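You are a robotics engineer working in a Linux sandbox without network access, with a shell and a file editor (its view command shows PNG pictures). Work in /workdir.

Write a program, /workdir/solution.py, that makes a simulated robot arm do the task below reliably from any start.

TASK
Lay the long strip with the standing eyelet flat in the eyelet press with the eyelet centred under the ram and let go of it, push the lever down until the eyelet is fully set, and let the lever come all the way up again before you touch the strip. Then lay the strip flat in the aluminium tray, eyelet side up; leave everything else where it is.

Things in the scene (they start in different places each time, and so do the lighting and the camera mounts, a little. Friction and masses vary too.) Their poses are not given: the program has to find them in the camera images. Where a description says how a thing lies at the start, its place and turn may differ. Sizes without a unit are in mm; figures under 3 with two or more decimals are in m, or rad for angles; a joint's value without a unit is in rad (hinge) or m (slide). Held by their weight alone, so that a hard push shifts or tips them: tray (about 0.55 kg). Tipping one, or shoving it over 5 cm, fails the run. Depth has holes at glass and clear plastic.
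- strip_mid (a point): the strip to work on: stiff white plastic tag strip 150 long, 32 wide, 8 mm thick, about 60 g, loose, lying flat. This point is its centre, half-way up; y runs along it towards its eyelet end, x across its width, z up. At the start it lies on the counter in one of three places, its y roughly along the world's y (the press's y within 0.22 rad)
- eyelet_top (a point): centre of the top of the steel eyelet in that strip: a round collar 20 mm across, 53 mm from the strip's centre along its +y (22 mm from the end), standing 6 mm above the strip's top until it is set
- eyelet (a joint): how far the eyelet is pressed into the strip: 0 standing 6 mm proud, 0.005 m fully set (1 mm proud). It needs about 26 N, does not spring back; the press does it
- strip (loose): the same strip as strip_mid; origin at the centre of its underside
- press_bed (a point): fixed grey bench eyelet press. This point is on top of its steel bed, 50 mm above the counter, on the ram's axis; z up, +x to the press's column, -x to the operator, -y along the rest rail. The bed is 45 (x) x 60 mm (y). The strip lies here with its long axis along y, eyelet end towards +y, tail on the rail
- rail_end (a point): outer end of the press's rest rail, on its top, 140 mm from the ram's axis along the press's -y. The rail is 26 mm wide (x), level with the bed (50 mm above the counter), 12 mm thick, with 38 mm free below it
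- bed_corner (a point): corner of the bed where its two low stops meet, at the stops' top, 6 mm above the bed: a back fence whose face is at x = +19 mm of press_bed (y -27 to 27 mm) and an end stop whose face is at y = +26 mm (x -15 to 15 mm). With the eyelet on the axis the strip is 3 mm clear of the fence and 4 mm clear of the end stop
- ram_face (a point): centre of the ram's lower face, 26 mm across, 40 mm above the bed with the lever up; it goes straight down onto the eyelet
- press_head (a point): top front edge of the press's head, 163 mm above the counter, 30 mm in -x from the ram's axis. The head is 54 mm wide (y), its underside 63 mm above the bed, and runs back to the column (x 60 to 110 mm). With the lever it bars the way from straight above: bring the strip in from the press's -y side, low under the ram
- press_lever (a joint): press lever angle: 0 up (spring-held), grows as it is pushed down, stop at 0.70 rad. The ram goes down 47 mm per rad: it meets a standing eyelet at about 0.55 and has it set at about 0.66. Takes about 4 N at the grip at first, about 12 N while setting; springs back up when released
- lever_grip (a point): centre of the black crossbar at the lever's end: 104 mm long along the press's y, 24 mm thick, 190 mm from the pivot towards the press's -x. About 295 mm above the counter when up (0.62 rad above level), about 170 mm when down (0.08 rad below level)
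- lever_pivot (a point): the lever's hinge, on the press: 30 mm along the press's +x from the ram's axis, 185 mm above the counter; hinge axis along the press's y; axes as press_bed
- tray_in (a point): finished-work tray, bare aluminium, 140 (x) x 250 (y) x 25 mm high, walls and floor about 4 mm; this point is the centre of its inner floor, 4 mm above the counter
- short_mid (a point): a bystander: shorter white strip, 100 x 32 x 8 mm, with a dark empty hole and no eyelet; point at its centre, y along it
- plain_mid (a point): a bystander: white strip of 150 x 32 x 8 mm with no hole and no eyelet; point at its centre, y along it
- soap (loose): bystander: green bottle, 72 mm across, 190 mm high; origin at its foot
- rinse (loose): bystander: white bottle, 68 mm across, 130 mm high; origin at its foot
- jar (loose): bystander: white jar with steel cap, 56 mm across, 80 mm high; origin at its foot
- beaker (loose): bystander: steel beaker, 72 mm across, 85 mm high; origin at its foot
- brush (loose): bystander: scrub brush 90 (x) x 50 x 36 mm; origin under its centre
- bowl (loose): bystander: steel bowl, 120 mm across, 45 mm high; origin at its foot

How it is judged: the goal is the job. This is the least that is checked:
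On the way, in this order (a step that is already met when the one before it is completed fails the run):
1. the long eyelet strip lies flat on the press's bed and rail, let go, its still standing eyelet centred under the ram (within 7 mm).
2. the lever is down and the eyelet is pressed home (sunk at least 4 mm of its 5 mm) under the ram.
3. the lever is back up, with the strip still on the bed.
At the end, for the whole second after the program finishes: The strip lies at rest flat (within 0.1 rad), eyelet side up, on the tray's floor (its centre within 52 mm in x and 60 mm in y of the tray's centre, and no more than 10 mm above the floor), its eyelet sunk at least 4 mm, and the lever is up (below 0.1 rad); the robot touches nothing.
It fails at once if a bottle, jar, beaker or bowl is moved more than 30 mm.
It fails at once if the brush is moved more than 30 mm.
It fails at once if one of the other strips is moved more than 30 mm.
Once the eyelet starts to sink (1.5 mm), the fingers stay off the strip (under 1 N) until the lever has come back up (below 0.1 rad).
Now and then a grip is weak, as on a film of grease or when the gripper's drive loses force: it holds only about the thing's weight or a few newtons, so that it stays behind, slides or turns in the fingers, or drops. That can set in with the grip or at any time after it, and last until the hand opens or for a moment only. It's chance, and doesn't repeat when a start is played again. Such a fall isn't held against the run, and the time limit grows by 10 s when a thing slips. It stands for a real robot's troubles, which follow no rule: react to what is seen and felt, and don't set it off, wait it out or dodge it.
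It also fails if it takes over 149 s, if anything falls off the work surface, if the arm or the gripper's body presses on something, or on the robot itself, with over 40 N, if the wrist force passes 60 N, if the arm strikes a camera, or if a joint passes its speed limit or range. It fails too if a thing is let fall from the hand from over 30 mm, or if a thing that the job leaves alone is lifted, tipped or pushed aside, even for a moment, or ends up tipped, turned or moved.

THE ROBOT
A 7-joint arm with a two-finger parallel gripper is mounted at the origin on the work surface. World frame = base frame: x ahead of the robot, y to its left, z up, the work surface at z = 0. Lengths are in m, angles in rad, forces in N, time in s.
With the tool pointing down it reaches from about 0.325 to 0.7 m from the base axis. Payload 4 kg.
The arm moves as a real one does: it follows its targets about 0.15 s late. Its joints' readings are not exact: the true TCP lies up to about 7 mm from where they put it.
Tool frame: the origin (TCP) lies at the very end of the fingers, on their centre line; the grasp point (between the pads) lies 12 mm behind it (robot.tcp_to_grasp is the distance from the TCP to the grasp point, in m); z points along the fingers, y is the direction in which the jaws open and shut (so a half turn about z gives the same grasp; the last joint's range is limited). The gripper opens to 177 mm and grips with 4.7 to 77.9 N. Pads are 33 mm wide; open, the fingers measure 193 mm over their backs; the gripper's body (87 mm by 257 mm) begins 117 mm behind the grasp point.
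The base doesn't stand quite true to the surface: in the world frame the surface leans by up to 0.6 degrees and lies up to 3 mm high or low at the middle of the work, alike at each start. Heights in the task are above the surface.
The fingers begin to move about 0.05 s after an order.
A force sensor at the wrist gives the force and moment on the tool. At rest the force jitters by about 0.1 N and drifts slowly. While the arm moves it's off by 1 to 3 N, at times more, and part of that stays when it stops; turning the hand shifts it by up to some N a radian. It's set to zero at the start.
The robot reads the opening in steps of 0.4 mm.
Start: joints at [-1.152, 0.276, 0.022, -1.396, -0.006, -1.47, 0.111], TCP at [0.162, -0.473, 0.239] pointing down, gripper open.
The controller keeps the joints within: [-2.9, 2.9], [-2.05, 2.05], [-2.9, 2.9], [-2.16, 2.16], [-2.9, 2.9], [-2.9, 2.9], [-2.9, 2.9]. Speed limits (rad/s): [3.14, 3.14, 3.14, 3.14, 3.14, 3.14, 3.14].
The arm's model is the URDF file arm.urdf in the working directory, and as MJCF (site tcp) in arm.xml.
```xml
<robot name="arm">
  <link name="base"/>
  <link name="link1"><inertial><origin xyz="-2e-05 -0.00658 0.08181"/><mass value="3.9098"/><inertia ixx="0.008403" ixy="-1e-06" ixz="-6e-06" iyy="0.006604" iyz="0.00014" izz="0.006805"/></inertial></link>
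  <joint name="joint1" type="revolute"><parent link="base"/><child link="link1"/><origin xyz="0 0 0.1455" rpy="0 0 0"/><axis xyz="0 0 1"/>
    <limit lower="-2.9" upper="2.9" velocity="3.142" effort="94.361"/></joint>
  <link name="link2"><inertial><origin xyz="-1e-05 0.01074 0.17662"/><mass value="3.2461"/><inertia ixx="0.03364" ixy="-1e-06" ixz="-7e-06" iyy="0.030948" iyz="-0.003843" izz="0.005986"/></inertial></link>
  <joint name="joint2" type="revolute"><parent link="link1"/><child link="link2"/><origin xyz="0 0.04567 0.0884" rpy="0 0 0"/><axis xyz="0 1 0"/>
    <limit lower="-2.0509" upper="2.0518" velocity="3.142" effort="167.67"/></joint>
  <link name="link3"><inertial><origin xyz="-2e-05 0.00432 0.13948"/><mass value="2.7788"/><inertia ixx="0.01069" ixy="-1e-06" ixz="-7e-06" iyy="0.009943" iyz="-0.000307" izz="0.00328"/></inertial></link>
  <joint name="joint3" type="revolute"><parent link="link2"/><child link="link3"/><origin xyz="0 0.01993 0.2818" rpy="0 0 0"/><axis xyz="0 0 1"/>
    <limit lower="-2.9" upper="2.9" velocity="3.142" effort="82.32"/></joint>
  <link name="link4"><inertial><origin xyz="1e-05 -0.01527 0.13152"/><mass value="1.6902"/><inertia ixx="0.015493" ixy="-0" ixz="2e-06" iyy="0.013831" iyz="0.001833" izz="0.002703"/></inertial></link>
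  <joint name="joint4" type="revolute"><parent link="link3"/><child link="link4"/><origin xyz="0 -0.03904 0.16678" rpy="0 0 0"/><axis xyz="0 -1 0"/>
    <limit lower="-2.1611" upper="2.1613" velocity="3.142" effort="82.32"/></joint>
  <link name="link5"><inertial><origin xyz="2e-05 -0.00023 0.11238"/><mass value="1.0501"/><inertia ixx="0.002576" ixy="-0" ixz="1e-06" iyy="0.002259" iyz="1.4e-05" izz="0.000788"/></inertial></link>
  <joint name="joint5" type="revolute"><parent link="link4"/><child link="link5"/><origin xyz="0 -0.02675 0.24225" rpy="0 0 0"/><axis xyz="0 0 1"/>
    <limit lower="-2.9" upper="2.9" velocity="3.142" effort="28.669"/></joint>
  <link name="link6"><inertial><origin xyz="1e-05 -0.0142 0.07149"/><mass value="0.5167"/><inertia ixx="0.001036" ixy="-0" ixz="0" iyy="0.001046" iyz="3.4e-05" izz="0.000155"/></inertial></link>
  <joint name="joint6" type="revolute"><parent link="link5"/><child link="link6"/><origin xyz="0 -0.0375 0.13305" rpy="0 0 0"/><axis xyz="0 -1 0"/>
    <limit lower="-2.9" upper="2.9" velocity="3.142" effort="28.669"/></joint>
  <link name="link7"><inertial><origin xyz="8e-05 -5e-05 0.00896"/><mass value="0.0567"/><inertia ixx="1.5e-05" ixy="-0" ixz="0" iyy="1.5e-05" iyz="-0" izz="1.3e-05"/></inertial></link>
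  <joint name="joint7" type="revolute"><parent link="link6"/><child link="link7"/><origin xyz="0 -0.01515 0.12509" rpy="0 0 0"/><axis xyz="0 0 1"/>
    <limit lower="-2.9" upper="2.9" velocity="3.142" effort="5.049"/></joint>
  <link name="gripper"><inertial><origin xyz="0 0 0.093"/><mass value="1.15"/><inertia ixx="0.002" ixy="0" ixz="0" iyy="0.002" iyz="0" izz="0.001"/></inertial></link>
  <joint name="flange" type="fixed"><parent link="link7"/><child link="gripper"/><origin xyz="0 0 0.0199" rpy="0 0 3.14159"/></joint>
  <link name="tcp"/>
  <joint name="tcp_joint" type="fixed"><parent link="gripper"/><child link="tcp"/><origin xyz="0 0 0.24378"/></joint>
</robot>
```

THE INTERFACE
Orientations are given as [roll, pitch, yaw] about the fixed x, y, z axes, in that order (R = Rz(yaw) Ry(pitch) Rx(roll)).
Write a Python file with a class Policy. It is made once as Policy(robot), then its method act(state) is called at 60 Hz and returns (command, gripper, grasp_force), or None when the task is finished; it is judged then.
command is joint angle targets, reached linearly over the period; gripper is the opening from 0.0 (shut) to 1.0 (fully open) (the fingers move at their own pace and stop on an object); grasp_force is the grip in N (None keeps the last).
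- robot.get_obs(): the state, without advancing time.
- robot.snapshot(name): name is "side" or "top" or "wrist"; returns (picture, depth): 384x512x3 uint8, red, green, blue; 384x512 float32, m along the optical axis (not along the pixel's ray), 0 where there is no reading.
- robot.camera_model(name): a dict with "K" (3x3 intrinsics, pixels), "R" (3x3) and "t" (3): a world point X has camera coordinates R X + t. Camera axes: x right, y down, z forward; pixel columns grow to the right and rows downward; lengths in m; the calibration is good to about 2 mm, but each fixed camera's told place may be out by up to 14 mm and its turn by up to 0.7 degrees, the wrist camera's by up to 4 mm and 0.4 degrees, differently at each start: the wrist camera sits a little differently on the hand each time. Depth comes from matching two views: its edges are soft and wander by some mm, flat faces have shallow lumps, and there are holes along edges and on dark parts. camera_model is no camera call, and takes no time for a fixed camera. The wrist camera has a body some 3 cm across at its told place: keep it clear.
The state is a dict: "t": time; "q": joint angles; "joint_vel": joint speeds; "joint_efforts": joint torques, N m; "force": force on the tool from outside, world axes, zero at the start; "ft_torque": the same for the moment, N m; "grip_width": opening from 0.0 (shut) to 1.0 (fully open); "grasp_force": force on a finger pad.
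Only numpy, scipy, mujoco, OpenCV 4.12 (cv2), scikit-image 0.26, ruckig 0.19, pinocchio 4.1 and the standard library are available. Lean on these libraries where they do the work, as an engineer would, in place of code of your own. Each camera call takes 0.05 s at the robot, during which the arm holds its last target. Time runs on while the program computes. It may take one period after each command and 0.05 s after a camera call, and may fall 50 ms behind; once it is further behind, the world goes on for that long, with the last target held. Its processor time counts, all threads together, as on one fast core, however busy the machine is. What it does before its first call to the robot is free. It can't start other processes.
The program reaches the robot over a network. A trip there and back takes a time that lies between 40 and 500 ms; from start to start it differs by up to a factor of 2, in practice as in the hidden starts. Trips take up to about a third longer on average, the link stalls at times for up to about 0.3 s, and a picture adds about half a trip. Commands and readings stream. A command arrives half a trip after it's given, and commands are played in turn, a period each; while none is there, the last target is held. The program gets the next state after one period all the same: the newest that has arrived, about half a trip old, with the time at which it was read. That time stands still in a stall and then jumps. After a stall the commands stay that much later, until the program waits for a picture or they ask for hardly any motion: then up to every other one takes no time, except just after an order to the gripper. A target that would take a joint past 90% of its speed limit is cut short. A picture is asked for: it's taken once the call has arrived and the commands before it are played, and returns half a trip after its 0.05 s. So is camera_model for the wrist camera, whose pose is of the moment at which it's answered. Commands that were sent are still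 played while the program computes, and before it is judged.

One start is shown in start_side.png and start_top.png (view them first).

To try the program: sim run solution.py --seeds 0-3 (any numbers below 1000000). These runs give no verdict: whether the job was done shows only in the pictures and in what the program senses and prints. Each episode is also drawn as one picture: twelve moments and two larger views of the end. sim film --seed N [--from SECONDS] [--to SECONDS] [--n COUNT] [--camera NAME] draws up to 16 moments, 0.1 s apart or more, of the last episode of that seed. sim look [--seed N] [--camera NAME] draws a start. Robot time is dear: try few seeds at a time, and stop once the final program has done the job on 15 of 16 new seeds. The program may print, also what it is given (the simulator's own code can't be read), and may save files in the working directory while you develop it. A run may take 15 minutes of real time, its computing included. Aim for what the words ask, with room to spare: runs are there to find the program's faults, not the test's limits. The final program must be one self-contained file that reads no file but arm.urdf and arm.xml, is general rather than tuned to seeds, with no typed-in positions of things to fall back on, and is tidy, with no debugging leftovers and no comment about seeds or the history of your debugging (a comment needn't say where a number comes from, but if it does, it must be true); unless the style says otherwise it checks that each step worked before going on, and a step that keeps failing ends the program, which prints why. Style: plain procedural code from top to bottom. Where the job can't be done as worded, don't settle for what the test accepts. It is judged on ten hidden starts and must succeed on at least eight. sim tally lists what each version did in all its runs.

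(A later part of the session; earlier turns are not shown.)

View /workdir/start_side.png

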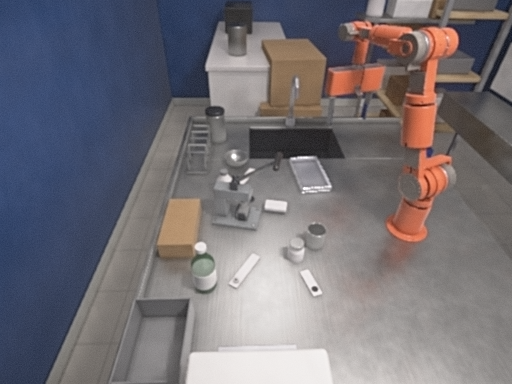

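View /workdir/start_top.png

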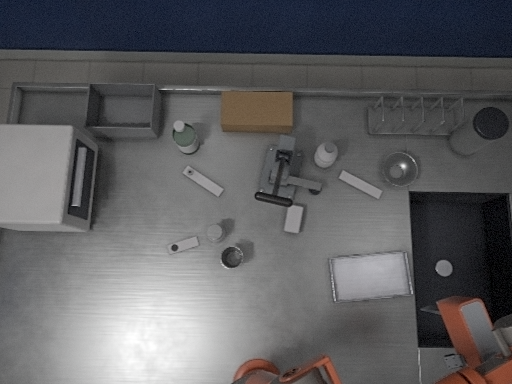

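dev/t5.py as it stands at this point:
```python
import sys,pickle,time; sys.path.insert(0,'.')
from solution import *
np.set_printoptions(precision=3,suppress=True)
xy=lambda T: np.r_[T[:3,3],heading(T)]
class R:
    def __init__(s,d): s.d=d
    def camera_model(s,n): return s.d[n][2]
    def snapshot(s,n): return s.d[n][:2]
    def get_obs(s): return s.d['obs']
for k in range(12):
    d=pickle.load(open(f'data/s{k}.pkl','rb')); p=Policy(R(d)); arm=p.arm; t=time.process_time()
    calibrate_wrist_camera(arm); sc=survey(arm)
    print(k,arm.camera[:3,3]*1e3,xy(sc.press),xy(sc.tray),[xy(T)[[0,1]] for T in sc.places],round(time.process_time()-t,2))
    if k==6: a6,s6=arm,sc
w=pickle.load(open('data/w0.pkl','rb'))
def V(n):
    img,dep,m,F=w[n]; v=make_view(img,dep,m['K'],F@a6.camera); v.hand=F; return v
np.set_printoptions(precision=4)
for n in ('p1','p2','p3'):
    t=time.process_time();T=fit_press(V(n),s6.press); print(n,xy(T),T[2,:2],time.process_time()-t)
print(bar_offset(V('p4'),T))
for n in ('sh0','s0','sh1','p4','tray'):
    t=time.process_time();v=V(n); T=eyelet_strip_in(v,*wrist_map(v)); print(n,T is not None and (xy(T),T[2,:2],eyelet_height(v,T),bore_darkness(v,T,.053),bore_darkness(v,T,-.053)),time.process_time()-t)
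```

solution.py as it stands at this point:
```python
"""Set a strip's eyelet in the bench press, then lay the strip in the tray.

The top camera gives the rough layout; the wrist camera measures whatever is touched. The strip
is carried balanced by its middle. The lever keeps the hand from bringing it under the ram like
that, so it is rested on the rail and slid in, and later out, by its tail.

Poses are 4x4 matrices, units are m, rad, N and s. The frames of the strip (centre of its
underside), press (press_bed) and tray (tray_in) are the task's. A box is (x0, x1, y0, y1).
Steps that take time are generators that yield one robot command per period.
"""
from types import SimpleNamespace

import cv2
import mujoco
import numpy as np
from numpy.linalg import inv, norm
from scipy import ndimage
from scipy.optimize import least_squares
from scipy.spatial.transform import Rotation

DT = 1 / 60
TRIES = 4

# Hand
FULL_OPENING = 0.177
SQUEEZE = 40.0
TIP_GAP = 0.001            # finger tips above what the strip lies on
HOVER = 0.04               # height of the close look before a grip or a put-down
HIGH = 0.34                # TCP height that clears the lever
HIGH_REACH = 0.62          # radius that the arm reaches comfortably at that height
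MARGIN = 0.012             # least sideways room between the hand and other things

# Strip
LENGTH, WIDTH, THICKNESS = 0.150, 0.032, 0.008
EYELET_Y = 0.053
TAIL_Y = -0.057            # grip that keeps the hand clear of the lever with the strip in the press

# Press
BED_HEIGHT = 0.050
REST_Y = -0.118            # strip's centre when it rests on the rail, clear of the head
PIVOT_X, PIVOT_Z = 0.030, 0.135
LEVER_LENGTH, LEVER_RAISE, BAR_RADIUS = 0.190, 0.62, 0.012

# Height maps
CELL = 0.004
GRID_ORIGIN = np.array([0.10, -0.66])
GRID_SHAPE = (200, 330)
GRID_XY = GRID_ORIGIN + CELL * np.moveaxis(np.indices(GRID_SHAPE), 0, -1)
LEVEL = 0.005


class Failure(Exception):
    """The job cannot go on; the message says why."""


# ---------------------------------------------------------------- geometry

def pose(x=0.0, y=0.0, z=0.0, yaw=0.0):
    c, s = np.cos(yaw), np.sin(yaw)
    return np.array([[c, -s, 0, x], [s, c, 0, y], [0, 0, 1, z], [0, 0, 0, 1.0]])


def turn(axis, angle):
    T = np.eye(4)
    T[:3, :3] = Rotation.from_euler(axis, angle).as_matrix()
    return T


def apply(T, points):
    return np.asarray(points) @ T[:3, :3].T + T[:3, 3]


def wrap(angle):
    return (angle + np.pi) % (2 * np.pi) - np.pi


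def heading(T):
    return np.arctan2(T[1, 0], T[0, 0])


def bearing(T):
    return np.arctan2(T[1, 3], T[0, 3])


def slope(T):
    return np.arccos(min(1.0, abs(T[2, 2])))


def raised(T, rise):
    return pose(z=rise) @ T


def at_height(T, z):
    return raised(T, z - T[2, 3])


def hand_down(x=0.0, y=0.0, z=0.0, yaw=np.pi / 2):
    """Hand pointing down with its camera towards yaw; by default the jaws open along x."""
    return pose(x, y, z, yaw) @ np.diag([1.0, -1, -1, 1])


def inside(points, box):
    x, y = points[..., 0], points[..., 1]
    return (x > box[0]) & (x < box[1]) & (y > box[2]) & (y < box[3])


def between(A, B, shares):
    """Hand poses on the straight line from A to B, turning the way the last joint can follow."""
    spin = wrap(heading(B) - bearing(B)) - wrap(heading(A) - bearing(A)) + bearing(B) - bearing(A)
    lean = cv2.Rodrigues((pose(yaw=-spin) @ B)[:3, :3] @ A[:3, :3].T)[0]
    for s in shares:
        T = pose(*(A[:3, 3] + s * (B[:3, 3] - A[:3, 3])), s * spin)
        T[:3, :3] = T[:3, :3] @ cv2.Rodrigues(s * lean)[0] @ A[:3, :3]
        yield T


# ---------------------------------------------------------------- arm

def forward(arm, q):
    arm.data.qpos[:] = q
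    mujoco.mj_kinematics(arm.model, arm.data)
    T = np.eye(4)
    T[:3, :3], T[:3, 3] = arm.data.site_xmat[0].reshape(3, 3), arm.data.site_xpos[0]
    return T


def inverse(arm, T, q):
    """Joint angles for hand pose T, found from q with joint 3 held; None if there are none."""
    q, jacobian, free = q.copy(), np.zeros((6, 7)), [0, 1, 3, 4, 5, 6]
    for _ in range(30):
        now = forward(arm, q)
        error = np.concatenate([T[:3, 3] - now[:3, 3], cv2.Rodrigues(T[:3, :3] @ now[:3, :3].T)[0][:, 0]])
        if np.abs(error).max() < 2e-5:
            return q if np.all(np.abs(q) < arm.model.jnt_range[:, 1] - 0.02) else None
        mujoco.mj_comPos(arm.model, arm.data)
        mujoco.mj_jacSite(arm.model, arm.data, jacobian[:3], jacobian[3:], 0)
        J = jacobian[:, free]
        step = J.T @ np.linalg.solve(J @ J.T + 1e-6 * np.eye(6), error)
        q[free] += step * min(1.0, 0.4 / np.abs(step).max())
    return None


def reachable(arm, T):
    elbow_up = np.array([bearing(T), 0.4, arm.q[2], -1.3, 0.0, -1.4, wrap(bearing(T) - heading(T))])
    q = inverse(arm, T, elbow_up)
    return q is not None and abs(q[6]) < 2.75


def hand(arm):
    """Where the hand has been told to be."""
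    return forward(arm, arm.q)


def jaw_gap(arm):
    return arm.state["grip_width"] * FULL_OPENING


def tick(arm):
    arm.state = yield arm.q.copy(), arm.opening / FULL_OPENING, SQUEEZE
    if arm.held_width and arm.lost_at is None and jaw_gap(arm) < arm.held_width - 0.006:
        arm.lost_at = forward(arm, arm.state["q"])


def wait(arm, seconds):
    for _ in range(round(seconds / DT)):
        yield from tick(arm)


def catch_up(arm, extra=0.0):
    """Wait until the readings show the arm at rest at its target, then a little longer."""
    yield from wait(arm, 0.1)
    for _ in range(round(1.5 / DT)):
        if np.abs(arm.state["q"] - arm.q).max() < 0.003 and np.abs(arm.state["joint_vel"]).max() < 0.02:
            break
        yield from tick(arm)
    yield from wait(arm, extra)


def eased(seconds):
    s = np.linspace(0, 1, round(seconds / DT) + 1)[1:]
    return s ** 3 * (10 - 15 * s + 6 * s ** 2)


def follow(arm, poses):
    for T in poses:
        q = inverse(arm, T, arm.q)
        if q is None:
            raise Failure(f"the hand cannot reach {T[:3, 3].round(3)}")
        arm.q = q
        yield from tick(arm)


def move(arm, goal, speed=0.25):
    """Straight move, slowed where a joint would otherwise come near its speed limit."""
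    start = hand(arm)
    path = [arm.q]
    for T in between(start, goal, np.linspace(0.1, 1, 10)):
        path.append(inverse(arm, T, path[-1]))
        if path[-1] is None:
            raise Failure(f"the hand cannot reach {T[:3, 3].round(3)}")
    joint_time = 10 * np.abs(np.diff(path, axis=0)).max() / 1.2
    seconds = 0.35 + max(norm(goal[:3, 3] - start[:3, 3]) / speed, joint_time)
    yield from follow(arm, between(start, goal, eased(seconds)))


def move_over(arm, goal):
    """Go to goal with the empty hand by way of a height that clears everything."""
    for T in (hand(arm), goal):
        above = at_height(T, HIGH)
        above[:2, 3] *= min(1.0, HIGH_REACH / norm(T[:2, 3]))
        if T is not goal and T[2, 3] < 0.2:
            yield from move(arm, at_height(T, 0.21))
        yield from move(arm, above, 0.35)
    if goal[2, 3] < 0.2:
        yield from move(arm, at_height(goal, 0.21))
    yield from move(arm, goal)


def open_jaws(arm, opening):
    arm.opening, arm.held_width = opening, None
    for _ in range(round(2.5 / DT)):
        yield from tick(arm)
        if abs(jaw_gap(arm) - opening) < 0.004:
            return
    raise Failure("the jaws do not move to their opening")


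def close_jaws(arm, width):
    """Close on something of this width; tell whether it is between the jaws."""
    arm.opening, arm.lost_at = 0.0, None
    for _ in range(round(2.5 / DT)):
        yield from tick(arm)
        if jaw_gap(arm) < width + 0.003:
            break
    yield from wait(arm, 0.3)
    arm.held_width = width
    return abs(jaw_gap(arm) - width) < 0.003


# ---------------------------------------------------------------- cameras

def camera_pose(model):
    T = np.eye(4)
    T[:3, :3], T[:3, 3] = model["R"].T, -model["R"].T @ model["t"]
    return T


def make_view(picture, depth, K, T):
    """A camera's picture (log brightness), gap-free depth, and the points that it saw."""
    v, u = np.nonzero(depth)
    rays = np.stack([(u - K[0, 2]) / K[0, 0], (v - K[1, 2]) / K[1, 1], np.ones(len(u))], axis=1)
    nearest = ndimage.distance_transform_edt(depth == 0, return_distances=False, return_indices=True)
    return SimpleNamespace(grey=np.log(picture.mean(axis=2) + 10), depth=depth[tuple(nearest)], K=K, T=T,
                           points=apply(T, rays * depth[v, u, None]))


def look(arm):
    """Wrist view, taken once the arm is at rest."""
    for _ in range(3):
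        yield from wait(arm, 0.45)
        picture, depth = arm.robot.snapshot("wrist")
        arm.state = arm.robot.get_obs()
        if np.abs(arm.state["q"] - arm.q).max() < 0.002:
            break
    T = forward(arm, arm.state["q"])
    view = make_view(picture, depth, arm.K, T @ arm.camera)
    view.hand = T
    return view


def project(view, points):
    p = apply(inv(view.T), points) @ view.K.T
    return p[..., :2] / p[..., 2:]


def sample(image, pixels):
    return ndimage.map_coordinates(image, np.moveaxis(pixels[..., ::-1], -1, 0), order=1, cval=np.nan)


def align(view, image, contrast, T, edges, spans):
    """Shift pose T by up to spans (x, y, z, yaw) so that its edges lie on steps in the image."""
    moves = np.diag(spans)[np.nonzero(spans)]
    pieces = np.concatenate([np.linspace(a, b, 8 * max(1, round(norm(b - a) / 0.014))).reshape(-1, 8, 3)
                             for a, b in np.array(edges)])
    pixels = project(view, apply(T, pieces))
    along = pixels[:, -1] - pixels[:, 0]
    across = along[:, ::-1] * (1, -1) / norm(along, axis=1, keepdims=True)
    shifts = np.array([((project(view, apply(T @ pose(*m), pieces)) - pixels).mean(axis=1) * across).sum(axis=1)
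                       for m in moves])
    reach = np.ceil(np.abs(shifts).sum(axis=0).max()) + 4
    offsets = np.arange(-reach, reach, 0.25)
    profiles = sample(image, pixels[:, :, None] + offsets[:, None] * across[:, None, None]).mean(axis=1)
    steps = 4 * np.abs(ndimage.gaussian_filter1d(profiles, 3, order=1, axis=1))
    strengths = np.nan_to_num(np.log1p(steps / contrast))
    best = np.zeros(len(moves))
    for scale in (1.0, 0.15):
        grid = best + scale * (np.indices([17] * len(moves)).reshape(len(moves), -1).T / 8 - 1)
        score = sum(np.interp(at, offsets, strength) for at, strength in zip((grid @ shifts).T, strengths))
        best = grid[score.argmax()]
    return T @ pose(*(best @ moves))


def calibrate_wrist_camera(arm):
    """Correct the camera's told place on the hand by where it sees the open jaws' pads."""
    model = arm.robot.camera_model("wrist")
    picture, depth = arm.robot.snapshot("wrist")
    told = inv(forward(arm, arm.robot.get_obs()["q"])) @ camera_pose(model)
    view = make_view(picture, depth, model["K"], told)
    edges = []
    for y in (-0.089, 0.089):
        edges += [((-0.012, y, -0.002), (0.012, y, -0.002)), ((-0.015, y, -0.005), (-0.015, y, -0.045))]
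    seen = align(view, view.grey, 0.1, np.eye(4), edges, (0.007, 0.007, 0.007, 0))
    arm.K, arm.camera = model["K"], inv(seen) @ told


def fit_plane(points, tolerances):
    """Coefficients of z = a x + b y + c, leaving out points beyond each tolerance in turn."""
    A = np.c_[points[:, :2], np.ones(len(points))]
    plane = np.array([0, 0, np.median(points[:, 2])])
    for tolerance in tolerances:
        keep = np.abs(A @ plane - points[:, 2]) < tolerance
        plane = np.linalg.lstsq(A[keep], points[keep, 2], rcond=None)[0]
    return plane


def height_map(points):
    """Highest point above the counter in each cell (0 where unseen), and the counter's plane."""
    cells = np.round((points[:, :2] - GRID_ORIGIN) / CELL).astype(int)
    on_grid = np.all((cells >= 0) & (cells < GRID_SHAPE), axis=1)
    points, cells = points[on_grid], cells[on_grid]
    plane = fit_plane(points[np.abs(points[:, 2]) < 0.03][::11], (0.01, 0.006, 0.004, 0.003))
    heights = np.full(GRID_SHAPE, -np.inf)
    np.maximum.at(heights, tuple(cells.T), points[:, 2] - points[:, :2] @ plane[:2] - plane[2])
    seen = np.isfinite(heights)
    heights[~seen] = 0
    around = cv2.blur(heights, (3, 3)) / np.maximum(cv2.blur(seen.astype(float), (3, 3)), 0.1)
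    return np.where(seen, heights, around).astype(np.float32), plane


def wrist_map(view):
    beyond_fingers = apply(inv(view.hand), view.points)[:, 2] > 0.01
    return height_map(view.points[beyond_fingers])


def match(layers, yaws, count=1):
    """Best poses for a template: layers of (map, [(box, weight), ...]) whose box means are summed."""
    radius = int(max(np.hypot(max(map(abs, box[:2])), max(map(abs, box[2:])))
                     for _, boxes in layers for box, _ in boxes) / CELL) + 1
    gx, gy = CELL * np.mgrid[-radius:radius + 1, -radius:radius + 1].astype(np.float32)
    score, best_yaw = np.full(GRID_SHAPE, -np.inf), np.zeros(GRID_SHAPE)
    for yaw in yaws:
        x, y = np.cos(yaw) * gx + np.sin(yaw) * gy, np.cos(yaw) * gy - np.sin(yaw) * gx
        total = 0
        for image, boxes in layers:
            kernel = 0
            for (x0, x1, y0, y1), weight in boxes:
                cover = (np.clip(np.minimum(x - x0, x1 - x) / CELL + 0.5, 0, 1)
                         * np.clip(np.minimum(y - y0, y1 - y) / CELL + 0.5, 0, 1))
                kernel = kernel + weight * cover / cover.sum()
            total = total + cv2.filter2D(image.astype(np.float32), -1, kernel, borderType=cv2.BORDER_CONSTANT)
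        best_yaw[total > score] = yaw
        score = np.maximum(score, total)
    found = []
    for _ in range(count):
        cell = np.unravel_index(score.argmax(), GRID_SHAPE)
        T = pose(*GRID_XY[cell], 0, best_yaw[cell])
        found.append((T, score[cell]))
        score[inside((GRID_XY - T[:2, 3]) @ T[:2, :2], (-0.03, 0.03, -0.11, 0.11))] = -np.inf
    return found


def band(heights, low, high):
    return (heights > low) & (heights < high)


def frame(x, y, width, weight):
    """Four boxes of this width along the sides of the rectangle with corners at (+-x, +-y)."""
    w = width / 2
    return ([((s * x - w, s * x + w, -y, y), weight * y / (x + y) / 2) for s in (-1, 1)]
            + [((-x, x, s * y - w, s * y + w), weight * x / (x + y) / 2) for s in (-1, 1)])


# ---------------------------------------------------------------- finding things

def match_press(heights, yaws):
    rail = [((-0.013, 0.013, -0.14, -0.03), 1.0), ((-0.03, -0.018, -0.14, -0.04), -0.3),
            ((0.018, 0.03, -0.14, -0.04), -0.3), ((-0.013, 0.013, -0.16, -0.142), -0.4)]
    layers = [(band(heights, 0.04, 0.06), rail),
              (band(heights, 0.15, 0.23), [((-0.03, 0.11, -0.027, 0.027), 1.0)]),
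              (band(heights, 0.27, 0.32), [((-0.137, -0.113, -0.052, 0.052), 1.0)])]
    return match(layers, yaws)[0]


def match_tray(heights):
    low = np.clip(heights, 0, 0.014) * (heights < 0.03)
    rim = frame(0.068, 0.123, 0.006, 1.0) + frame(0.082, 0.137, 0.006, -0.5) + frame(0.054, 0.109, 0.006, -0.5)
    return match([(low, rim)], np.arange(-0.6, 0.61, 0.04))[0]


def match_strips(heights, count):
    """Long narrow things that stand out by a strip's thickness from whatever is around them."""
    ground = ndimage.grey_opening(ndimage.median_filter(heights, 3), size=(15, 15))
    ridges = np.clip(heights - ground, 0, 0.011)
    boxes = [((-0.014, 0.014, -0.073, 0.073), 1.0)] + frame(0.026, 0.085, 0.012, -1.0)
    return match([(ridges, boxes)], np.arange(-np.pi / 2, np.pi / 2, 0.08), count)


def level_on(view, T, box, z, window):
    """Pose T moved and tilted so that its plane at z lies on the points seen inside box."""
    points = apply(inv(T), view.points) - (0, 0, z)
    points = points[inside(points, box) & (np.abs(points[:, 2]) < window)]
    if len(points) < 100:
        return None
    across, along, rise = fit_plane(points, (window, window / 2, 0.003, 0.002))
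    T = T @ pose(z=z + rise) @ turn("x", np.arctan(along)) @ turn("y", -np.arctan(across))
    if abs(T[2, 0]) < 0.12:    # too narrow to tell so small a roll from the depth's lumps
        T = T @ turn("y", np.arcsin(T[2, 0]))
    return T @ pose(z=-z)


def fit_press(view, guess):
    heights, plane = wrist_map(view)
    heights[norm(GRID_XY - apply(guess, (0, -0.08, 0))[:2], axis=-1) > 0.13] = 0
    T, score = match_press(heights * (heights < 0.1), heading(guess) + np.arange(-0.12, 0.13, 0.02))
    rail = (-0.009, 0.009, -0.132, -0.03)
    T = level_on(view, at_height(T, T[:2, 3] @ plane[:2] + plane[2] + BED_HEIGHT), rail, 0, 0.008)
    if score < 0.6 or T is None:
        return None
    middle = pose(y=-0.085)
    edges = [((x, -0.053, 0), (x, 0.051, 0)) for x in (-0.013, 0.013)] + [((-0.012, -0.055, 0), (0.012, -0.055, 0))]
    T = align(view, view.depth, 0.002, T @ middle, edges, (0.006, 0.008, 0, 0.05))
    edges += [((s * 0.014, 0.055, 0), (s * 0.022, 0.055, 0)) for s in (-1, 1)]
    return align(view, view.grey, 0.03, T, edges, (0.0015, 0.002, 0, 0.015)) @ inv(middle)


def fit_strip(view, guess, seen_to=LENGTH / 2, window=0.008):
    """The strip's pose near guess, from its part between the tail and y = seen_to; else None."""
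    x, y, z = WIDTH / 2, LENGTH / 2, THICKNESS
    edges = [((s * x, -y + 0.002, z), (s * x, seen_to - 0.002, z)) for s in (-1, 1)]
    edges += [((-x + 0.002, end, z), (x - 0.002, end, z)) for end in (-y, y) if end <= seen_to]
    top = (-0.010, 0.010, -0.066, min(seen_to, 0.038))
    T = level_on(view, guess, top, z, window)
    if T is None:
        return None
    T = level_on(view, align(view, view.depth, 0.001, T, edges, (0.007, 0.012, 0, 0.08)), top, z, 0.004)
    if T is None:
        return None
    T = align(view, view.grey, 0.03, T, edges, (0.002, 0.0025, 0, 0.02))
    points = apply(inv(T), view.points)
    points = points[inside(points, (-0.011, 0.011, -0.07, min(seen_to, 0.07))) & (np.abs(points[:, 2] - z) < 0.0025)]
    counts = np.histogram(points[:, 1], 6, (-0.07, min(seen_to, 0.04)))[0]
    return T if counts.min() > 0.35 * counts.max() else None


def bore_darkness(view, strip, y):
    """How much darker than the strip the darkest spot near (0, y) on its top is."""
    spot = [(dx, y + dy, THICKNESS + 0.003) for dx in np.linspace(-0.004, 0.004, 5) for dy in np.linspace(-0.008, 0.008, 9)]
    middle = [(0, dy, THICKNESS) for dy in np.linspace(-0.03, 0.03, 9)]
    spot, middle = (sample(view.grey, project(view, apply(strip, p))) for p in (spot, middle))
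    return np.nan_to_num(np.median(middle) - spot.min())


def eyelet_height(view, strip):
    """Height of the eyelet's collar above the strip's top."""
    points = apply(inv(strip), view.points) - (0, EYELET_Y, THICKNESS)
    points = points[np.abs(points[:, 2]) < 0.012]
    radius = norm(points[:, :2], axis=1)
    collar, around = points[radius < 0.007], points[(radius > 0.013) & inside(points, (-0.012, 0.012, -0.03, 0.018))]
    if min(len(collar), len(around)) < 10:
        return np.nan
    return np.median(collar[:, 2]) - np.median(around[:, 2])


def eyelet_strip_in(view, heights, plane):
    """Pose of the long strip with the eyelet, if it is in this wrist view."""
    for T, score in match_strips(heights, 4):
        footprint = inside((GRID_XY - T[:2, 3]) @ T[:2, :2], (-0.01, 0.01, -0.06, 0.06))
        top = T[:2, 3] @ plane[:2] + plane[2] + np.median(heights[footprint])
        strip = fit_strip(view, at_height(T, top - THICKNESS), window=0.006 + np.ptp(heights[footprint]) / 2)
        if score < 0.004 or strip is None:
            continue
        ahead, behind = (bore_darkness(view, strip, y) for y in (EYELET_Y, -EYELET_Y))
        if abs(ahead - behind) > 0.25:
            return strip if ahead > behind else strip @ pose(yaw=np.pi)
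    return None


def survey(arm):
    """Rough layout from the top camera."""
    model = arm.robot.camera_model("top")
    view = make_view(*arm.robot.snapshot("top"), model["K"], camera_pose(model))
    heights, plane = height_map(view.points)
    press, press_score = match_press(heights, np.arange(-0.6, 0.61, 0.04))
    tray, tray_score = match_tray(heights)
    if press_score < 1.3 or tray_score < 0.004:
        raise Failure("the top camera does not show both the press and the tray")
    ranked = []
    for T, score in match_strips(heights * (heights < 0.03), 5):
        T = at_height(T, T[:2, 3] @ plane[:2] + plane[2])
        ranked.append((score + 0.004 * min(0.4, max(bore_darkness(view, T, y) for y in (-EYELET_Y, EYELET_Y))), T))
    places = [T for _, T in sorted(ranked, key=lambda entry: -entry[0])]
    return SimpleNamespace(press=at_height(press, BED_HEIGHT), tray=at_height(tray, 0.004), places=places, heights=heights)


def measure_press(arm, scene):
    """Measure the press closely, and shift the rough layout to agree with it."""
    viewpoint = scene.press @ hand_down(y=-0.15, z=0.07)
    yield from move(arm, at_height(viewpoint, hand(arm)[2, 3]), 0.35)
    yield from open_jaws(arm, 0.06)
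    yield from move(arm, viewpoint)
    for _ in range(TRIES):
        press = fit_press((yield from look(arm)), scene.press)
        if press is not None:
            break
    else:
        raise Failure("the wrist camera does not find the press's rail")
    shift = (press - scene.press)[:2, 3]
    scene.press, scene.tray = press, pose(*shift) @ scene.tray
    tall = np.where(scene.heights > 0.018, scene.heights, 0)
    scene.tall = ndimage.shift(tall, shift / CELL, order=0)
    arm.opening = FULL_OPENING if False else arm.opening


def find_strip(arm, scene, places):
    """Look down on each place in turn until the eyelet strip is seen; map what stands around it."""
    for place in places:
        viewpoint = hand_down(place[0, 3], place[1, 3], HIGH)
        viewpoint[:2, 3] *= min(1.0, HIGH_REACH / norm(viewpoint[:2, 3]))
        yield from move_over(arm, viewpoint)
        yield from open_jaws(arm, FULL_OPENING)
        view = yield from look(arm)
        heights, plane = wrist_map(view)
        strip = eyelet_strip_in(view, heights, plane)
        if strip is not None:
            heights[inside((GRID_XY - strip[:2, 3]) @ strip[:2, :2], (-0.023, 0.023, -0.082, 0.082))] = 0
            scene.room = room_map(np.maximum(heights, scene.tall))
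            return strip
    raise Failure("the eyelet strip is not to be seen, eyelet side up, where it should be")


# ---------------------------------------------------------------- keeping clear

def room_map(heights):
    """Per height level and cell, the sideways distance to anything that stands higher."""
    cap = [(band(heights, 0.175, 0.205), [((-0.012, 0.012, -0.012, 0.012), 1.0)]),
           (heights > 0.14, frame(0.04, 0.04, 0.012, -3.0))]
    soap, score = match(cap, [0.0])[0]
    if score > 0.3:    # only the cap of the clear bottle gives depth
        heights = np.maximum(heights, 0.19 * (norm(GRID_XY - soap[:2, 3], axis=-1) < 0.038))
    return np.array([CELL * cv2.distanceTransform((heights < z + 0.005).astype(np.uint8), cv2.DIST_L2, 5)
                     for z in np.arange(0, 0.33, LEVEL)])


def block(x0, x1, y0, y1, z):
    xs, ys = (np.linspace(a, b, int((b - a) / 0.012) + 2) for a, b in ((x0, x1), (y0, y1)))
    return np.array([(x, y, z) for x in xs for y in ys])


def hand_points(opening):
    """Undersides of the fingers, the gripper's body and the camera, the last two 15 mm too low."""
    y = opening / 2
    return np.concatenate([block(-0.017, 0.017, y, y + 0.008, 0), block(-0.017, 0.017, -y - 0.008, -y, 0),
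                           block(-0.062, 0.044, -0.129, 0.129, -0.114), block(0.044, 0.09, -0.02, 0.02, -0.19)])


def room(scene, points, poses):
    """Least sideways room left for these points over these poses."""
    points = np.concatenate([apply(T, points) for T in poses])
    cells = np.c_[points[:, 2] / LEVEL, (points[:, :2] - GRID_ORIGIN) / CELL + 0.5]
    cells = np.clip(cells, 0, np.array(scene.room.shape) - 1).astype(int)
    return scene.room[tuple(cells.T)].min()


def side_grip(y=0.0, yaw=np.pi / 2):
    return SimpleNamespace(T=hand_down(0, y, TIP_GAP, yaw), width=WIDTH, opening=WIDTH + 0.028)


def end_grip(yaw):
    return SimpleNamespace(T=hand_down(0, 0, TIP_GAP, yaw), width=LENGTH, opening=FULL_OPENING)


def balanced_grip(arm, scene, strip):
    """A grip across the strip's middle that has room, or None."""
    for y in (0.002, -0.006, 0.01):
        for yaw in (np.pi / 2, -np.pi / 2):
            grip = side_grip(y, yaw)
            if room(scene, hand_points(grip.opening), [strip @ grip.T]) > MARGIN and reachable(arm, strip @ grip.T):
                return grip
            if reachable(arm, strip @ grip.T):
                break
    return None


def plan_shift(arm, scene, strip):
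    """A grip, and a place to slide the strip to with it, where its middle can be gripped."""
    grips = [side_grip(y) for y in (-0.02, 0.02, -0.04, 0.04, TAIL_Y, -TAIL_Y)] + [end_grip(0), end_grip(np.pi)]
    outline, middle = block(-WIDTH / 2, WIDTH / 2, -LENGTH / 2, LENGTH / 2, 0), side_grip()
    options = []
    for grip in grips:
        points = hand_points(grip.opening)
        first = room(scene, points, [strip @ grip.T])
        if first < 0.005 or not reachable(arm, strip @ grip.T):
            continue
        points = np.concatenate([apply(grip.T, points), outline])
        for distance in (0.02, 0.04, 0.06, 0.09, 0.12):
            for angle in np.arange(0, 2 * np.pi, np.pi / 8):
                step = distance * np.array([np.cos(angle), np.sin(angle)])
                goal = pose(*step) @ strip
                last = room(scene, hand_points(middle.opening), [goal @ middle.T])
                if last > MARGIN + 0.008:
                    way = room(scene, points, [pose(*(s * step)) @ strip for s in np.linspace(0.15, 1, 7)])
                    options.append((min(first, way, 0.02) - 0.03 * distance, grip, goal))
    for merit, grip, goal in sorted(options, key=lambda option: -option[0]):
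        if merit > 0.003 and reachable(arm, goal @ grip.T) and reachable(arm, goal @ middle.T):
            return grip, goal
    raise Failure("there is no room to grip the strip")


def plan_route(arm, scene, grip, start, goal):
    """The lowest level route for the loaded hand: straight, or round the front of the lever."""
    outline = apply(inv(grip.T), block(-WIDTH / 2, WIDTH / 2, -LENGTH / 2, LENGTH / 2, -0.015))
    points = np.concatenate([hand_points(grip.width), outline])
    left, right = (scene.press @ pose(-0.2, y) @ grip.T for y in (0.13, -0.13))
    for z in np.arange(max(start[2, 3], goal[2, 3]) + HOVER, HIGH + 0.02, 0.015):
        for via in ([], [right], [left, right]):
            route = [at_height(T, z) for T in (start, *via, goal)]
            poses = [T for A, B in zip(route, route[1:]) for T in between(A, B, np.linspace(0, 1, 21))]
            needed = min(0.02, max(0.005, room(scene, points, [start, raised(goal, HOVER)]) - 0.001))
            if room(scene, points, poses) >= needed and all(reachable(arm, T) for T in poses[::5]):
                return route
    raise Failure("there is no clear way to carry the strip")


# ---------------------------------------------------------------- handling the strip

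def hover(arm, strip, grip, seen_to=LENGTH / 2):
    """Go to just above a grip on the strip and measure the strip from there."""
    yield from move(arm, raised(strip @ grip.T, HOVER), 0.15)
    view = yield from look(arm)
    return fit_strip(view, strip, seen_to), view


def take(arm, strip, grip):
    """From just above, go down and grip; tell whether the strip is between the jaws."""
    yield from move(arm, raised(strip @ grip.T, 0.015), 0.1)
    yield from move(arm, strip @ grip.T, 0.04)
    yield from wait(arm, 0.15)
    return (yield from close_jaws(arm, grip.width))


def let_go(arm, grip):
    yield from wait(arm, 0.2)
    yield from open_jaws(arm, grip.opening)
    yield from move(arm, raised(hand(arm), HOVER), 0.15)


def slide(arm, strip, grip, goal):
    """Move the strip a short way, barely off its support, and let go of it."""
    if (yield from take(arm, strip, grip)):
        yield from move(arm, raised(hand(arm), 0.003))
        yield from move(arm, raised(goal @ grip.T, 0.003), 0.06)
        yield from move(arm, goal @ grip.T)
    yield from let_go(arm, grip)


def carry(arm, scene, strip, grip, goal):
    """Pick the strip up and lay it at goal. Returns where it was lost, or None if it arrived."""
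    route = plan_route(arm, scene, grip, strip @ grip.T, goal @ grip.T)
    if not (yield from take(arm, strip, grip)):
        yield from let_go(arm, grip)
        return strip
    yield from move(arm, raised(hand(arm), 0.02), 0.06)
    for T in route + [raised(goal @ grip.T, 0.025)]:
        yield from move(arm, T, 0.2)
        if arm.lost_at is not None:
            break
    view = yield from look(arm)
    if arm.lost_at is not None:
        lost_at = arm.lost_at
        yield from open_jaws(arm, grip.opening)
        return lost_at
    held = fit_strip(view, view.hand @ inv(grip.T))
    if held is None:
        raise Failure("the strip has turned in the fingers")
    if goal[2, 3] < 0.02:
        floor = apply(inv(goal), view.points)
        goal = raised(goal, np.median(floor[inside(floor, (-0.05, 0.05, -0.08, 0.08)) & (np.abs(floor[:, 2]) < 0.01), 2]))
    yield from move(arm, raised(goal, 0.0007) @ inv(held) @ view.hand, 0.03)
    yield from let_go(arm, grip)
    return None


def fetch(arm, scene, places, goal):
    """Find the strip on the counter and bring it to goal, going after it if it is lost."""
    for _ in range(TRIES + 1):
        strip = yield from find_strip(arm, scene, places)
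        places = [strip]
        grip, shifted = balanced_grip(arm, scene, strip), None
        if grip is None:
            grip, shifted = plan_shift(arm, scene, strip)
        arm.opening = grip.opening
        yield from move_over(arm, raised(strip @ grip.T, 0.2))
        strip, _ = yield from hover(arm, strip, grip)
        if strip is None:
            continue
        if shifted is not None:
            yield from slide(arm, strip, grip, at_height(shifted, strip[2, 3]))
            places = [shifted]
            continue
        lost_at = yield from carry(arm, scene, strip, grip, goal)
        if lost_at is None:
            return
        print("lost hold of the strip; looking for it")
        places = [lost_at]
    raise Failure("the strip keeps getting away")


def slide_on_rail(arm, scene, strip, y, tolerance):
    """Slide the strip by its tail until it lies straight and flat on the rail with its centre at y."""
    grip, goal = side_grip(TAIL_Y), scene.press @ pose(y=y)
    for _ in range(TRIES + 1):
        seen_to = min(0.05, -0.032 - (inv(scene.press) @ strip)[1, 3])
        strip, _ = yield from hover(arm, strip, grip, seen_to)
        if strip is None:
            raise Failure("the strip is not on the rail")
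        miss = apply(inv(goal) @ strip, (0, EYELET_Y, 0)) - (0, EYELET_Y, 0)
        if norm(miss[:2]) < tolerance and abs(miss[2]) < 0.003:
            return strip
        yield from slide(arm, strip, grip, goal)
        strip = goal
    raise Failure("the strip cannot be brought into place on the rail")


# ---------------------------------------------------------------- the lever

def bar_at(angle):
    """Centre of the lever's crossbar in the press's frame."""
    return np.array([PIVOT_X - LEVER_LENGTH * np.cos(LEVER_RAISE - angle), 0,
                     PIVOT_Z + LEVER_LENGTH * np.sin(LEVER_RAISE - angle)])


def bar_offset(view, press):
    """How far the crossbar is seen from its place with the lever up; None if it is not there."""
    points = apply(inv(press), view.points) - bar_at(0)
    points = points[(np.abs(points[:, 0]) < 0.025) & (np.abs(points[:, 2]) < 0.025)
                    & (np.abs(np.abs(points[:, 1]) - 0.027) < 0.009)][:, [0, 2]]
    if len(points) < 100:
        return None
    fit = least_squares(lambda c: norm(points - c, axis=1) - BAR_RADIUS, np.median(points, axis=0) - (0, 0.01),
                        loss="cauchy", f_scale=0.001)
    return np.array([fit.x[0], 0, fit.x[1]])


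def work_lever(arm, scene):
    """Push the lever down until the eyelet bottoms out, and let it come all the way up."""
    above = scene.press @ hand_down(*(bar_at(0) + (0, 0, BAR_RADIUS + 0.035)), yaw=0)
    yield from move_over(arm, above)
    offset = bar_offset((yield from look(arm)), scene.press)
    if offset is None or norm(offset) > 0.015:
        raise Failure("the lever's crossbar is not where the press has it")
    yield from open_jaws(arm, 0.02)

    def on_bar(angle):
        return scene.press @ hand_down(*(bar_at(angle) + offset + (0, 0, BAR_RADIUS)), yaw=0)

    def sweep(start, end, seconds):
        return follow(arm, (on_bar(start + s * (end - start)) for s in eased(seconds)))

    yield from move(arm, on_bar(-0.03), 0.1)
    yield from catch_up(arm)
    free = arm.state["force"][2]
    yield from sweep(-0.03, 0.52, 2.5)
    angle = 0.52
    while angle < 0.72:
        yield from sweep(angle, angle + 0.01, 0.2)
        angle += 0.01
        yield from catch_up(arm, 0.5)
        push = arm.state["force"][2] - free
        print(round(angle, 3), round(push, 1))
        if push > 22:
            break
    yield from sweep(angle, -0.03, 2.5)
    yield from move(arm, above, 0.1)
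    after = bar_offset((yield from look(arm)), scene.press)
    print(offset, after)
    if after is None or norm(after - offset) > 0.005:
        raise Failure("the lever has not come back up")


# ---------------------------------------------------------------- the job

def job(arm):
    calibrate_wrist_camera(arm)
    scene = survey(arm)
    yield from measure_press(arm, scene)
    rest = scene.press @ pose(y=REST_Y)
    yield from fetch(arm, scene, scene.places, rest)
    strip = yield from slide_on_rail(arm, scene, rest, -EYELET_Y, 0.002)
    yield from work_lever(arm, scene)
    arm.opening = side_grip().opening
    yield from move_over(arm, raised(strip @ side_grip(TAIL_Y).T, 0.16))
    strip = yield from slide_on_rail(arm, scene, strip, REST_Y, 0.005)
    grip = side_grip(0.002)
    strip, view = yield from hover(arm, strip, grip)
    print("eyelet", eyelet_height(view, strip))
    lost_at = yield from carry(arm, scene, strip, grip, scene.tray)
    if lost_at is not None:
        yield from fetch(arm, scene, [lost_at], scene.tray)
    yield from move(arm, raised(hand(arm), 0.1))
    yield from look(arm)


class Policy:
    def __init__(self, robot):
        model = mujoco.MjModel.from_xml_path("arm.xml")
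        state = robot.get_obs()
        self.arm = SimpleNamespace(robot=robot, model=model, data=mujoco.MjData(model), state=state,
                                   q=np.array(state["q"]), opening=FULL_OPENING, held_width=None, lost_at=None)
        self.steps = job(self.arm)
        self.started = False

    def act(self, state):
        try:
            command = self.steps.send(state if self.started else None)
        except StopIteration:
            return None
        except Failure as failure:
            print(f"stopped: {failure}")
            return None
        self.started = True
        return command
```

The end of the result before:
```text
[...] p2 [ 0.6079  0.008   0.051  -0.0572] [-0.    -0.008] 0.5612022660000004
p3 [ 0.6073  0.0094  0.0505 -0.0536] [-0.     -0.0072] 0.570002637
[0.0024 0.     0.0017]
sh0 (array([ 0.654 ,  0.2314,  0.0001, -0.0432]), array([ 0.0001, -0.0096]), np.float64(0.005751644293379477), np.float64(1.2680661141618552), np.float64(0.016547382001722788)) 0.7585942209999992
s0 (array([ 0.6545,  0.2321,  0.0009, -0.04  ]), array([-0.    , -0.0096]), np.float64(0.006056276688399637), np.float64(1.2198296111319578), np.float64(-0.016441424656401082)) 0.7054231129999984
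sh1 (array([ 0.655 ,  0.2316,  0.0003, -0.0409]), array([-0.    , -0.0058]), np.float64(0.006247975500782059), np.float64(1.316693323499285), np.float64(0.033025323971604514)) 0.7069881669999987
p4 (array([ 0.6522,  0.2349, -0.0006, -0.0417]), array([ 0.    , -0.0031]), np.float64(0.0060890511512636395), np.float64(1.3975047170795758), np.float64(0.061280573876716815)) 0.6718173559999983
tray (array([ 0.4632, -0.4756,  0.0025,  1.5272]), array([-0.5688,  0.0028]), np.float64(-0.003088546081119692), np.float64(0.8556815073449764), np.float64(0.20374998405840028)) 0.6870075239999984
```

```bash
cd /workdir; python - <<'E'
s=open('solution.py').read()
s=s.replace('''    ground = ndimage.grey_opening(ndimage.median_filter(heights, 3), size=(15, 15))
    ridges = np.clip(heights - ground, 0, 0.011)
    boxes = [((-0.014, 0.014, -0.073, 0.073), 1.0)] + frame(0.026, 0.085, 0.012, -1.0)
    return match([(ridges, boxes)], np.arange(-np.pi / 2, np.pi / 2, 0.08), count)
''','''    boxes = [((-0.014, 0.014, -0.073, 0.073), 1.0)] + frame(0.026, 0.085, 0.012, -1.0)
    layers = [(np.clip(heights, -0.003, 0.011), boxes), (barred, [((-0.02, 0.02, -0.078, 0.078), -0.03)])]
    return match(layers, np.arange(-np.pi / 2, np.pi / 2, 0.08), count)
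''').replace('''def match_strips(heights, count):
    """Long narrow things that stand out by a strip's thickness from whatever is around them."""''','''def match_strips(heights, barred, count):
    """Ridges of a long strip's size, away from the barred cells."""''')
s=s.replace('''    for T, score in match_strips(heights, 4):
''','''    ground = ndimage.grey_opening(ndimage.median_filter(np.maximum(heights, 0), 3), size=(15, 15))
    for T, score in match_strips(heights - ground, (heights < -0.02) | (heights > 0.14), 4):
''')
s=s.replace("match_strips(heights * (heights < 0.03), 5)","match_strips(heights, np.abs(heights) > 0.02, 3)")
s=s.replace('''        if abs(ahead - behind) > 0.25:
            return strip if ahead > behind else strip @ pose(yaw=np.pi)
''','''        if behind > ahead:
            strip = strip @ pose(yaw=np.pi)
        if abs(ahead - behind) > 0.5 and eyelet_height(view, strip) > -0.001:
            return strip
''')
s=s.replace("    arm.opening = FULL_OPENING if False else arm.opening\n","")
open('solution.py','w').write(s)
E
python dev/t5.py
cat > dev/rec_tail.py <<'E'

import pickle, os, sys, time
_REC={'views':[], 'log':[], 'ev':[]}
np.set_printoptions(precision=4,suppress=True,linewidth=200)
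def _xy(T): return None if T is None else np.r_[T[:3,3]*1e3,heading(T),T[2,:2]].round(3)
_tick=tick
def tick(arm):
    yield from _tick(arm)
    s=arm.state; _REC['log'].append(np.r_[s['t'],arm.q,s['q'],s['force'],s['grip_width'],s['grasp_force'],arm.opening,s['ft_torque']])
_mv=make_view
def make_view(p,d,K,T):
    _REC['views'].append((p,d.astype('f4'),K,T,_ARM[0].state['t'],forward(_ARM[0],_ARM[0].state['q']))); return _mv(p,d,K,T)
_ARM=[]
def _wrapgen(name):
    f=globals()[name]
    def g(arm,*a,**k):
        t=arm.state['t']; r=yield from f(arm,*a,**k)
        x=r[0] if isinstance(r,tuple) else r
        extra=''
        if name in('hover','slide_on_rail') and x is not None and 'scene' in _REC: extra=_xy(inv(_REC['scene'].press)@x)
        if name=='measure_press': _REC['scene']=a[0]; x=a[0].press
        if name=='close_jaws': extra=(round(jaw_gap(arm)*1e3,1),round(arm.state['grasp_force'],1))
        if _VERB or name in('carry','work_lever','find_strip'): print(f"[{t:.1f}-{arm.state['t']:.1f}] v{len(_REC['views'])-1} {name}",_xy(x) if isinstance(x,np.ndarray) and x.shape==(4,4) else x,extra)
        return r
    globals()[name]=g
_VERB=True
for _n in ('measure_press','find_strip','hover','close_jaws','slide','carry','slide_on_rail','work_lever'): _wrapgen(_n)
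_pr=plan_route
def plan_route(*a):
    t=time.process_time(); r=_pr(*a); print('route',len(r),round(r[0][2,3],3),round(time.process_time()-t,2)); return r
_ps=plan_shift
def plan_shift(arm,scene,strip):
    t=time.process_time(); g,goal=_ps(arm,scene,strip); print('shift',g.T[:2,3],g.width,(goal-strip)[:2,3],round(time.process_time()-t,2)); return g,goal
_P=Policy
class Policy(_P):
    def __init__(s,r): super().__init__(r); _ARM.append(s.arm)
    def act(s,st):
        c=None
        try: c=super().act(st)
        finally:
            if c is None:
                n=len([f for f in os.listdir('data') if f[0]=='r']); _REC['log']=np.array(_REC['log']); _REC['camera']=s.arm.camera
                pickle.dump(_REC,open(f'data/r{n}.pkl','wb')); print('saved',n)
        return c
E
cat > dev/go.sh <<'E'
#!/bin/bash
# usage: go.sh seeds [extra tail]
cd /workdir; cat solution.py $2 dev/rec_tail.py > dev/rec.py; sim run dev/rec.py --seeds $1
E
chmod +x dev/go.sh
```

```text
0 [  73.755   -0.492 -222.008] [ 0.62   0.136  0.05  -0.24 ] [ 0.356 -0.24   0.004  0.04 ] [array([ 0.58 , -0.192]), array([0.432, 0.3  ]), array([ 0.364, -0.36 ])] 0.93
1 [  73.14     3.138 -222.625] [0.548 0.144 0.05  0.16 ] [ 0.48  -0.192  0.004 -0.04 ] [array([0.592, 0.368]), array([0.508, 0.372]), array([ 0.484, -0.076])] 0.86
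2 [  74.012   -0.357 -223.978] [ 0.644  0.096  0.05  -0.2  ] [ 0.38  -0.352  0.004 -0.12 ] [array([0.636, 0.292]), array([0.468, 0.3  ]), array([ 0.376, -0.476])] 0.85
3 [  71.259    0.516 -221.223] [0.664 0.076 0.05  0.   ] [ 0.528 -0.372  0.004 -0.08 ] [array([0.46 , 0.184]), array([ 0.524, -0.488]), array([0.544, 0.384])] 0.83
4 [  70.514    0.122 -226.121] [ 0.604  0.016  0.05  -0.24 ] [ 0.416 -0.288  0.004 -0.08 ] [array([0.552, 0.392]), array([ 0.404, -0.408]), array([ 0.64, -0.3 ])] 0.83
5 [  68.507   -0.49  -224.505] [ 0.648  0.016  0.05  -0.12 ] [ 0.468 -0.248  0.004 -0.12 ] [array([0.532, 0.264]), array([0.432, 0.444]), array([ 0.604, -0.324])] 0.83
6 [  71.653   -0.891 -220.125] [ 0.608  0.012  0.05  -0.04 ] [ 0.48  -0.356  0.004 -0.04 ] [array([0.648, 0.232]), array([ 0.472, -0.476]), array([ 0.54, -0.42])] 0.83
7 [  71.875    1.122 -222.103] [ 0.652  0.012  0.05  -0.12 ] [ 0.528 -0.304  0.004  0.08 ] [array([0.376, 0.228]), array([ 0.54 , -0.424]), array([0.512, 0.324])] 0.84
8 [  72.614    1.514 -222.224] [0.584 0.068 0.05  0.08 ] [ 0.348 -0.272  0.004 -0.04 ] [array([0.472, 0.208]), array([ 0.604, -0.276]), array([0.58 , 0.316])] 0.83
9 [  71.255   -1.49  -222.217] [0.672 0.052 0.05  0.12 ] [ 0.416 -0.208  0.004  0.08 ] [array([ 0.568, -0.224]), array([0.412, 0.288]), array([ 0.48 , -0.264])] 0.84
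10 [  73.488    3.01  -225.119] [ 0.628  0.084  0.05  -0.2  ] [ 0.424 -0.352  0.004  0.08 ] [array([0.5  , 0.376]), array([ 0.432, -0.472]), array([0.596, 0.288])] 0.83
11 [  74.499   -1.37  -224.509] [ 0.544  0.104  0.05  -0.24 ] [ 0.376 -0.284  0.004 -0.08 ] [array([ 0.516, -0.22 ]), array([0.292, 0.3  ]), array([ 0.388, -0.172])] 0.84
p1 [ 0.607   0.0081  0.0506 -0.0562] [ 0.0001 -0.0061] 0.4132696770000006
p2 [ 0.6079  0.008   0.051  -0.0572] [-0.    -0.008] 0.4323704269999986
p3 [ 0.6073  0.0094  0.0505 -0.0536] [-0.     -0.0072] 0.43322913599999957
[0.0024 0.     0.0017]
sh0 (array([ 0.654 ,  0.2314,  0.0001, -0.0432]), array([ 0.0001, -0.0096]), np.float64(0.005751644293379477), np.float64(1.2680661141618552), np.float64(0.016547382001722788)) 0.6573364919999989
s0 (array([ 0.6546,  0.2321,  0.0009, -0.0419]), array([-0.    , -0.0095]), np.float64(0.006048384631933797), np.float64(1.2205740148507478), np.float64(-0.016876411554997972)) 0.6616177180000005
sh1 (array([ 0.655 ,  0.2316,  0.0003, -0.0409]), array([-0.    , -0.0058]), np.float64(0.006247975500782059), np.float64(1.316693323499285), np.float64(0.033025323971604514)) 0.7038696980000001
p4 (array([ 0.6522,  0.2349, -0.0006, -0.0417]), array([ 0.    , -0.0031]), np.float64(0.0060890511512636395), np.float64(1.3975047170795758), np.float64(0.061280573876716815)) 0.6445218770000007
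tray (array([ 0.4614, -0.4738,  0.0123,  1.5038]), array([0.5611, 0.0209]), np.float64(-0.0004575134395810587), np.float64(0.7409231877085887), np.float64(0.046071167667316004)) 0.6651183060000001
```

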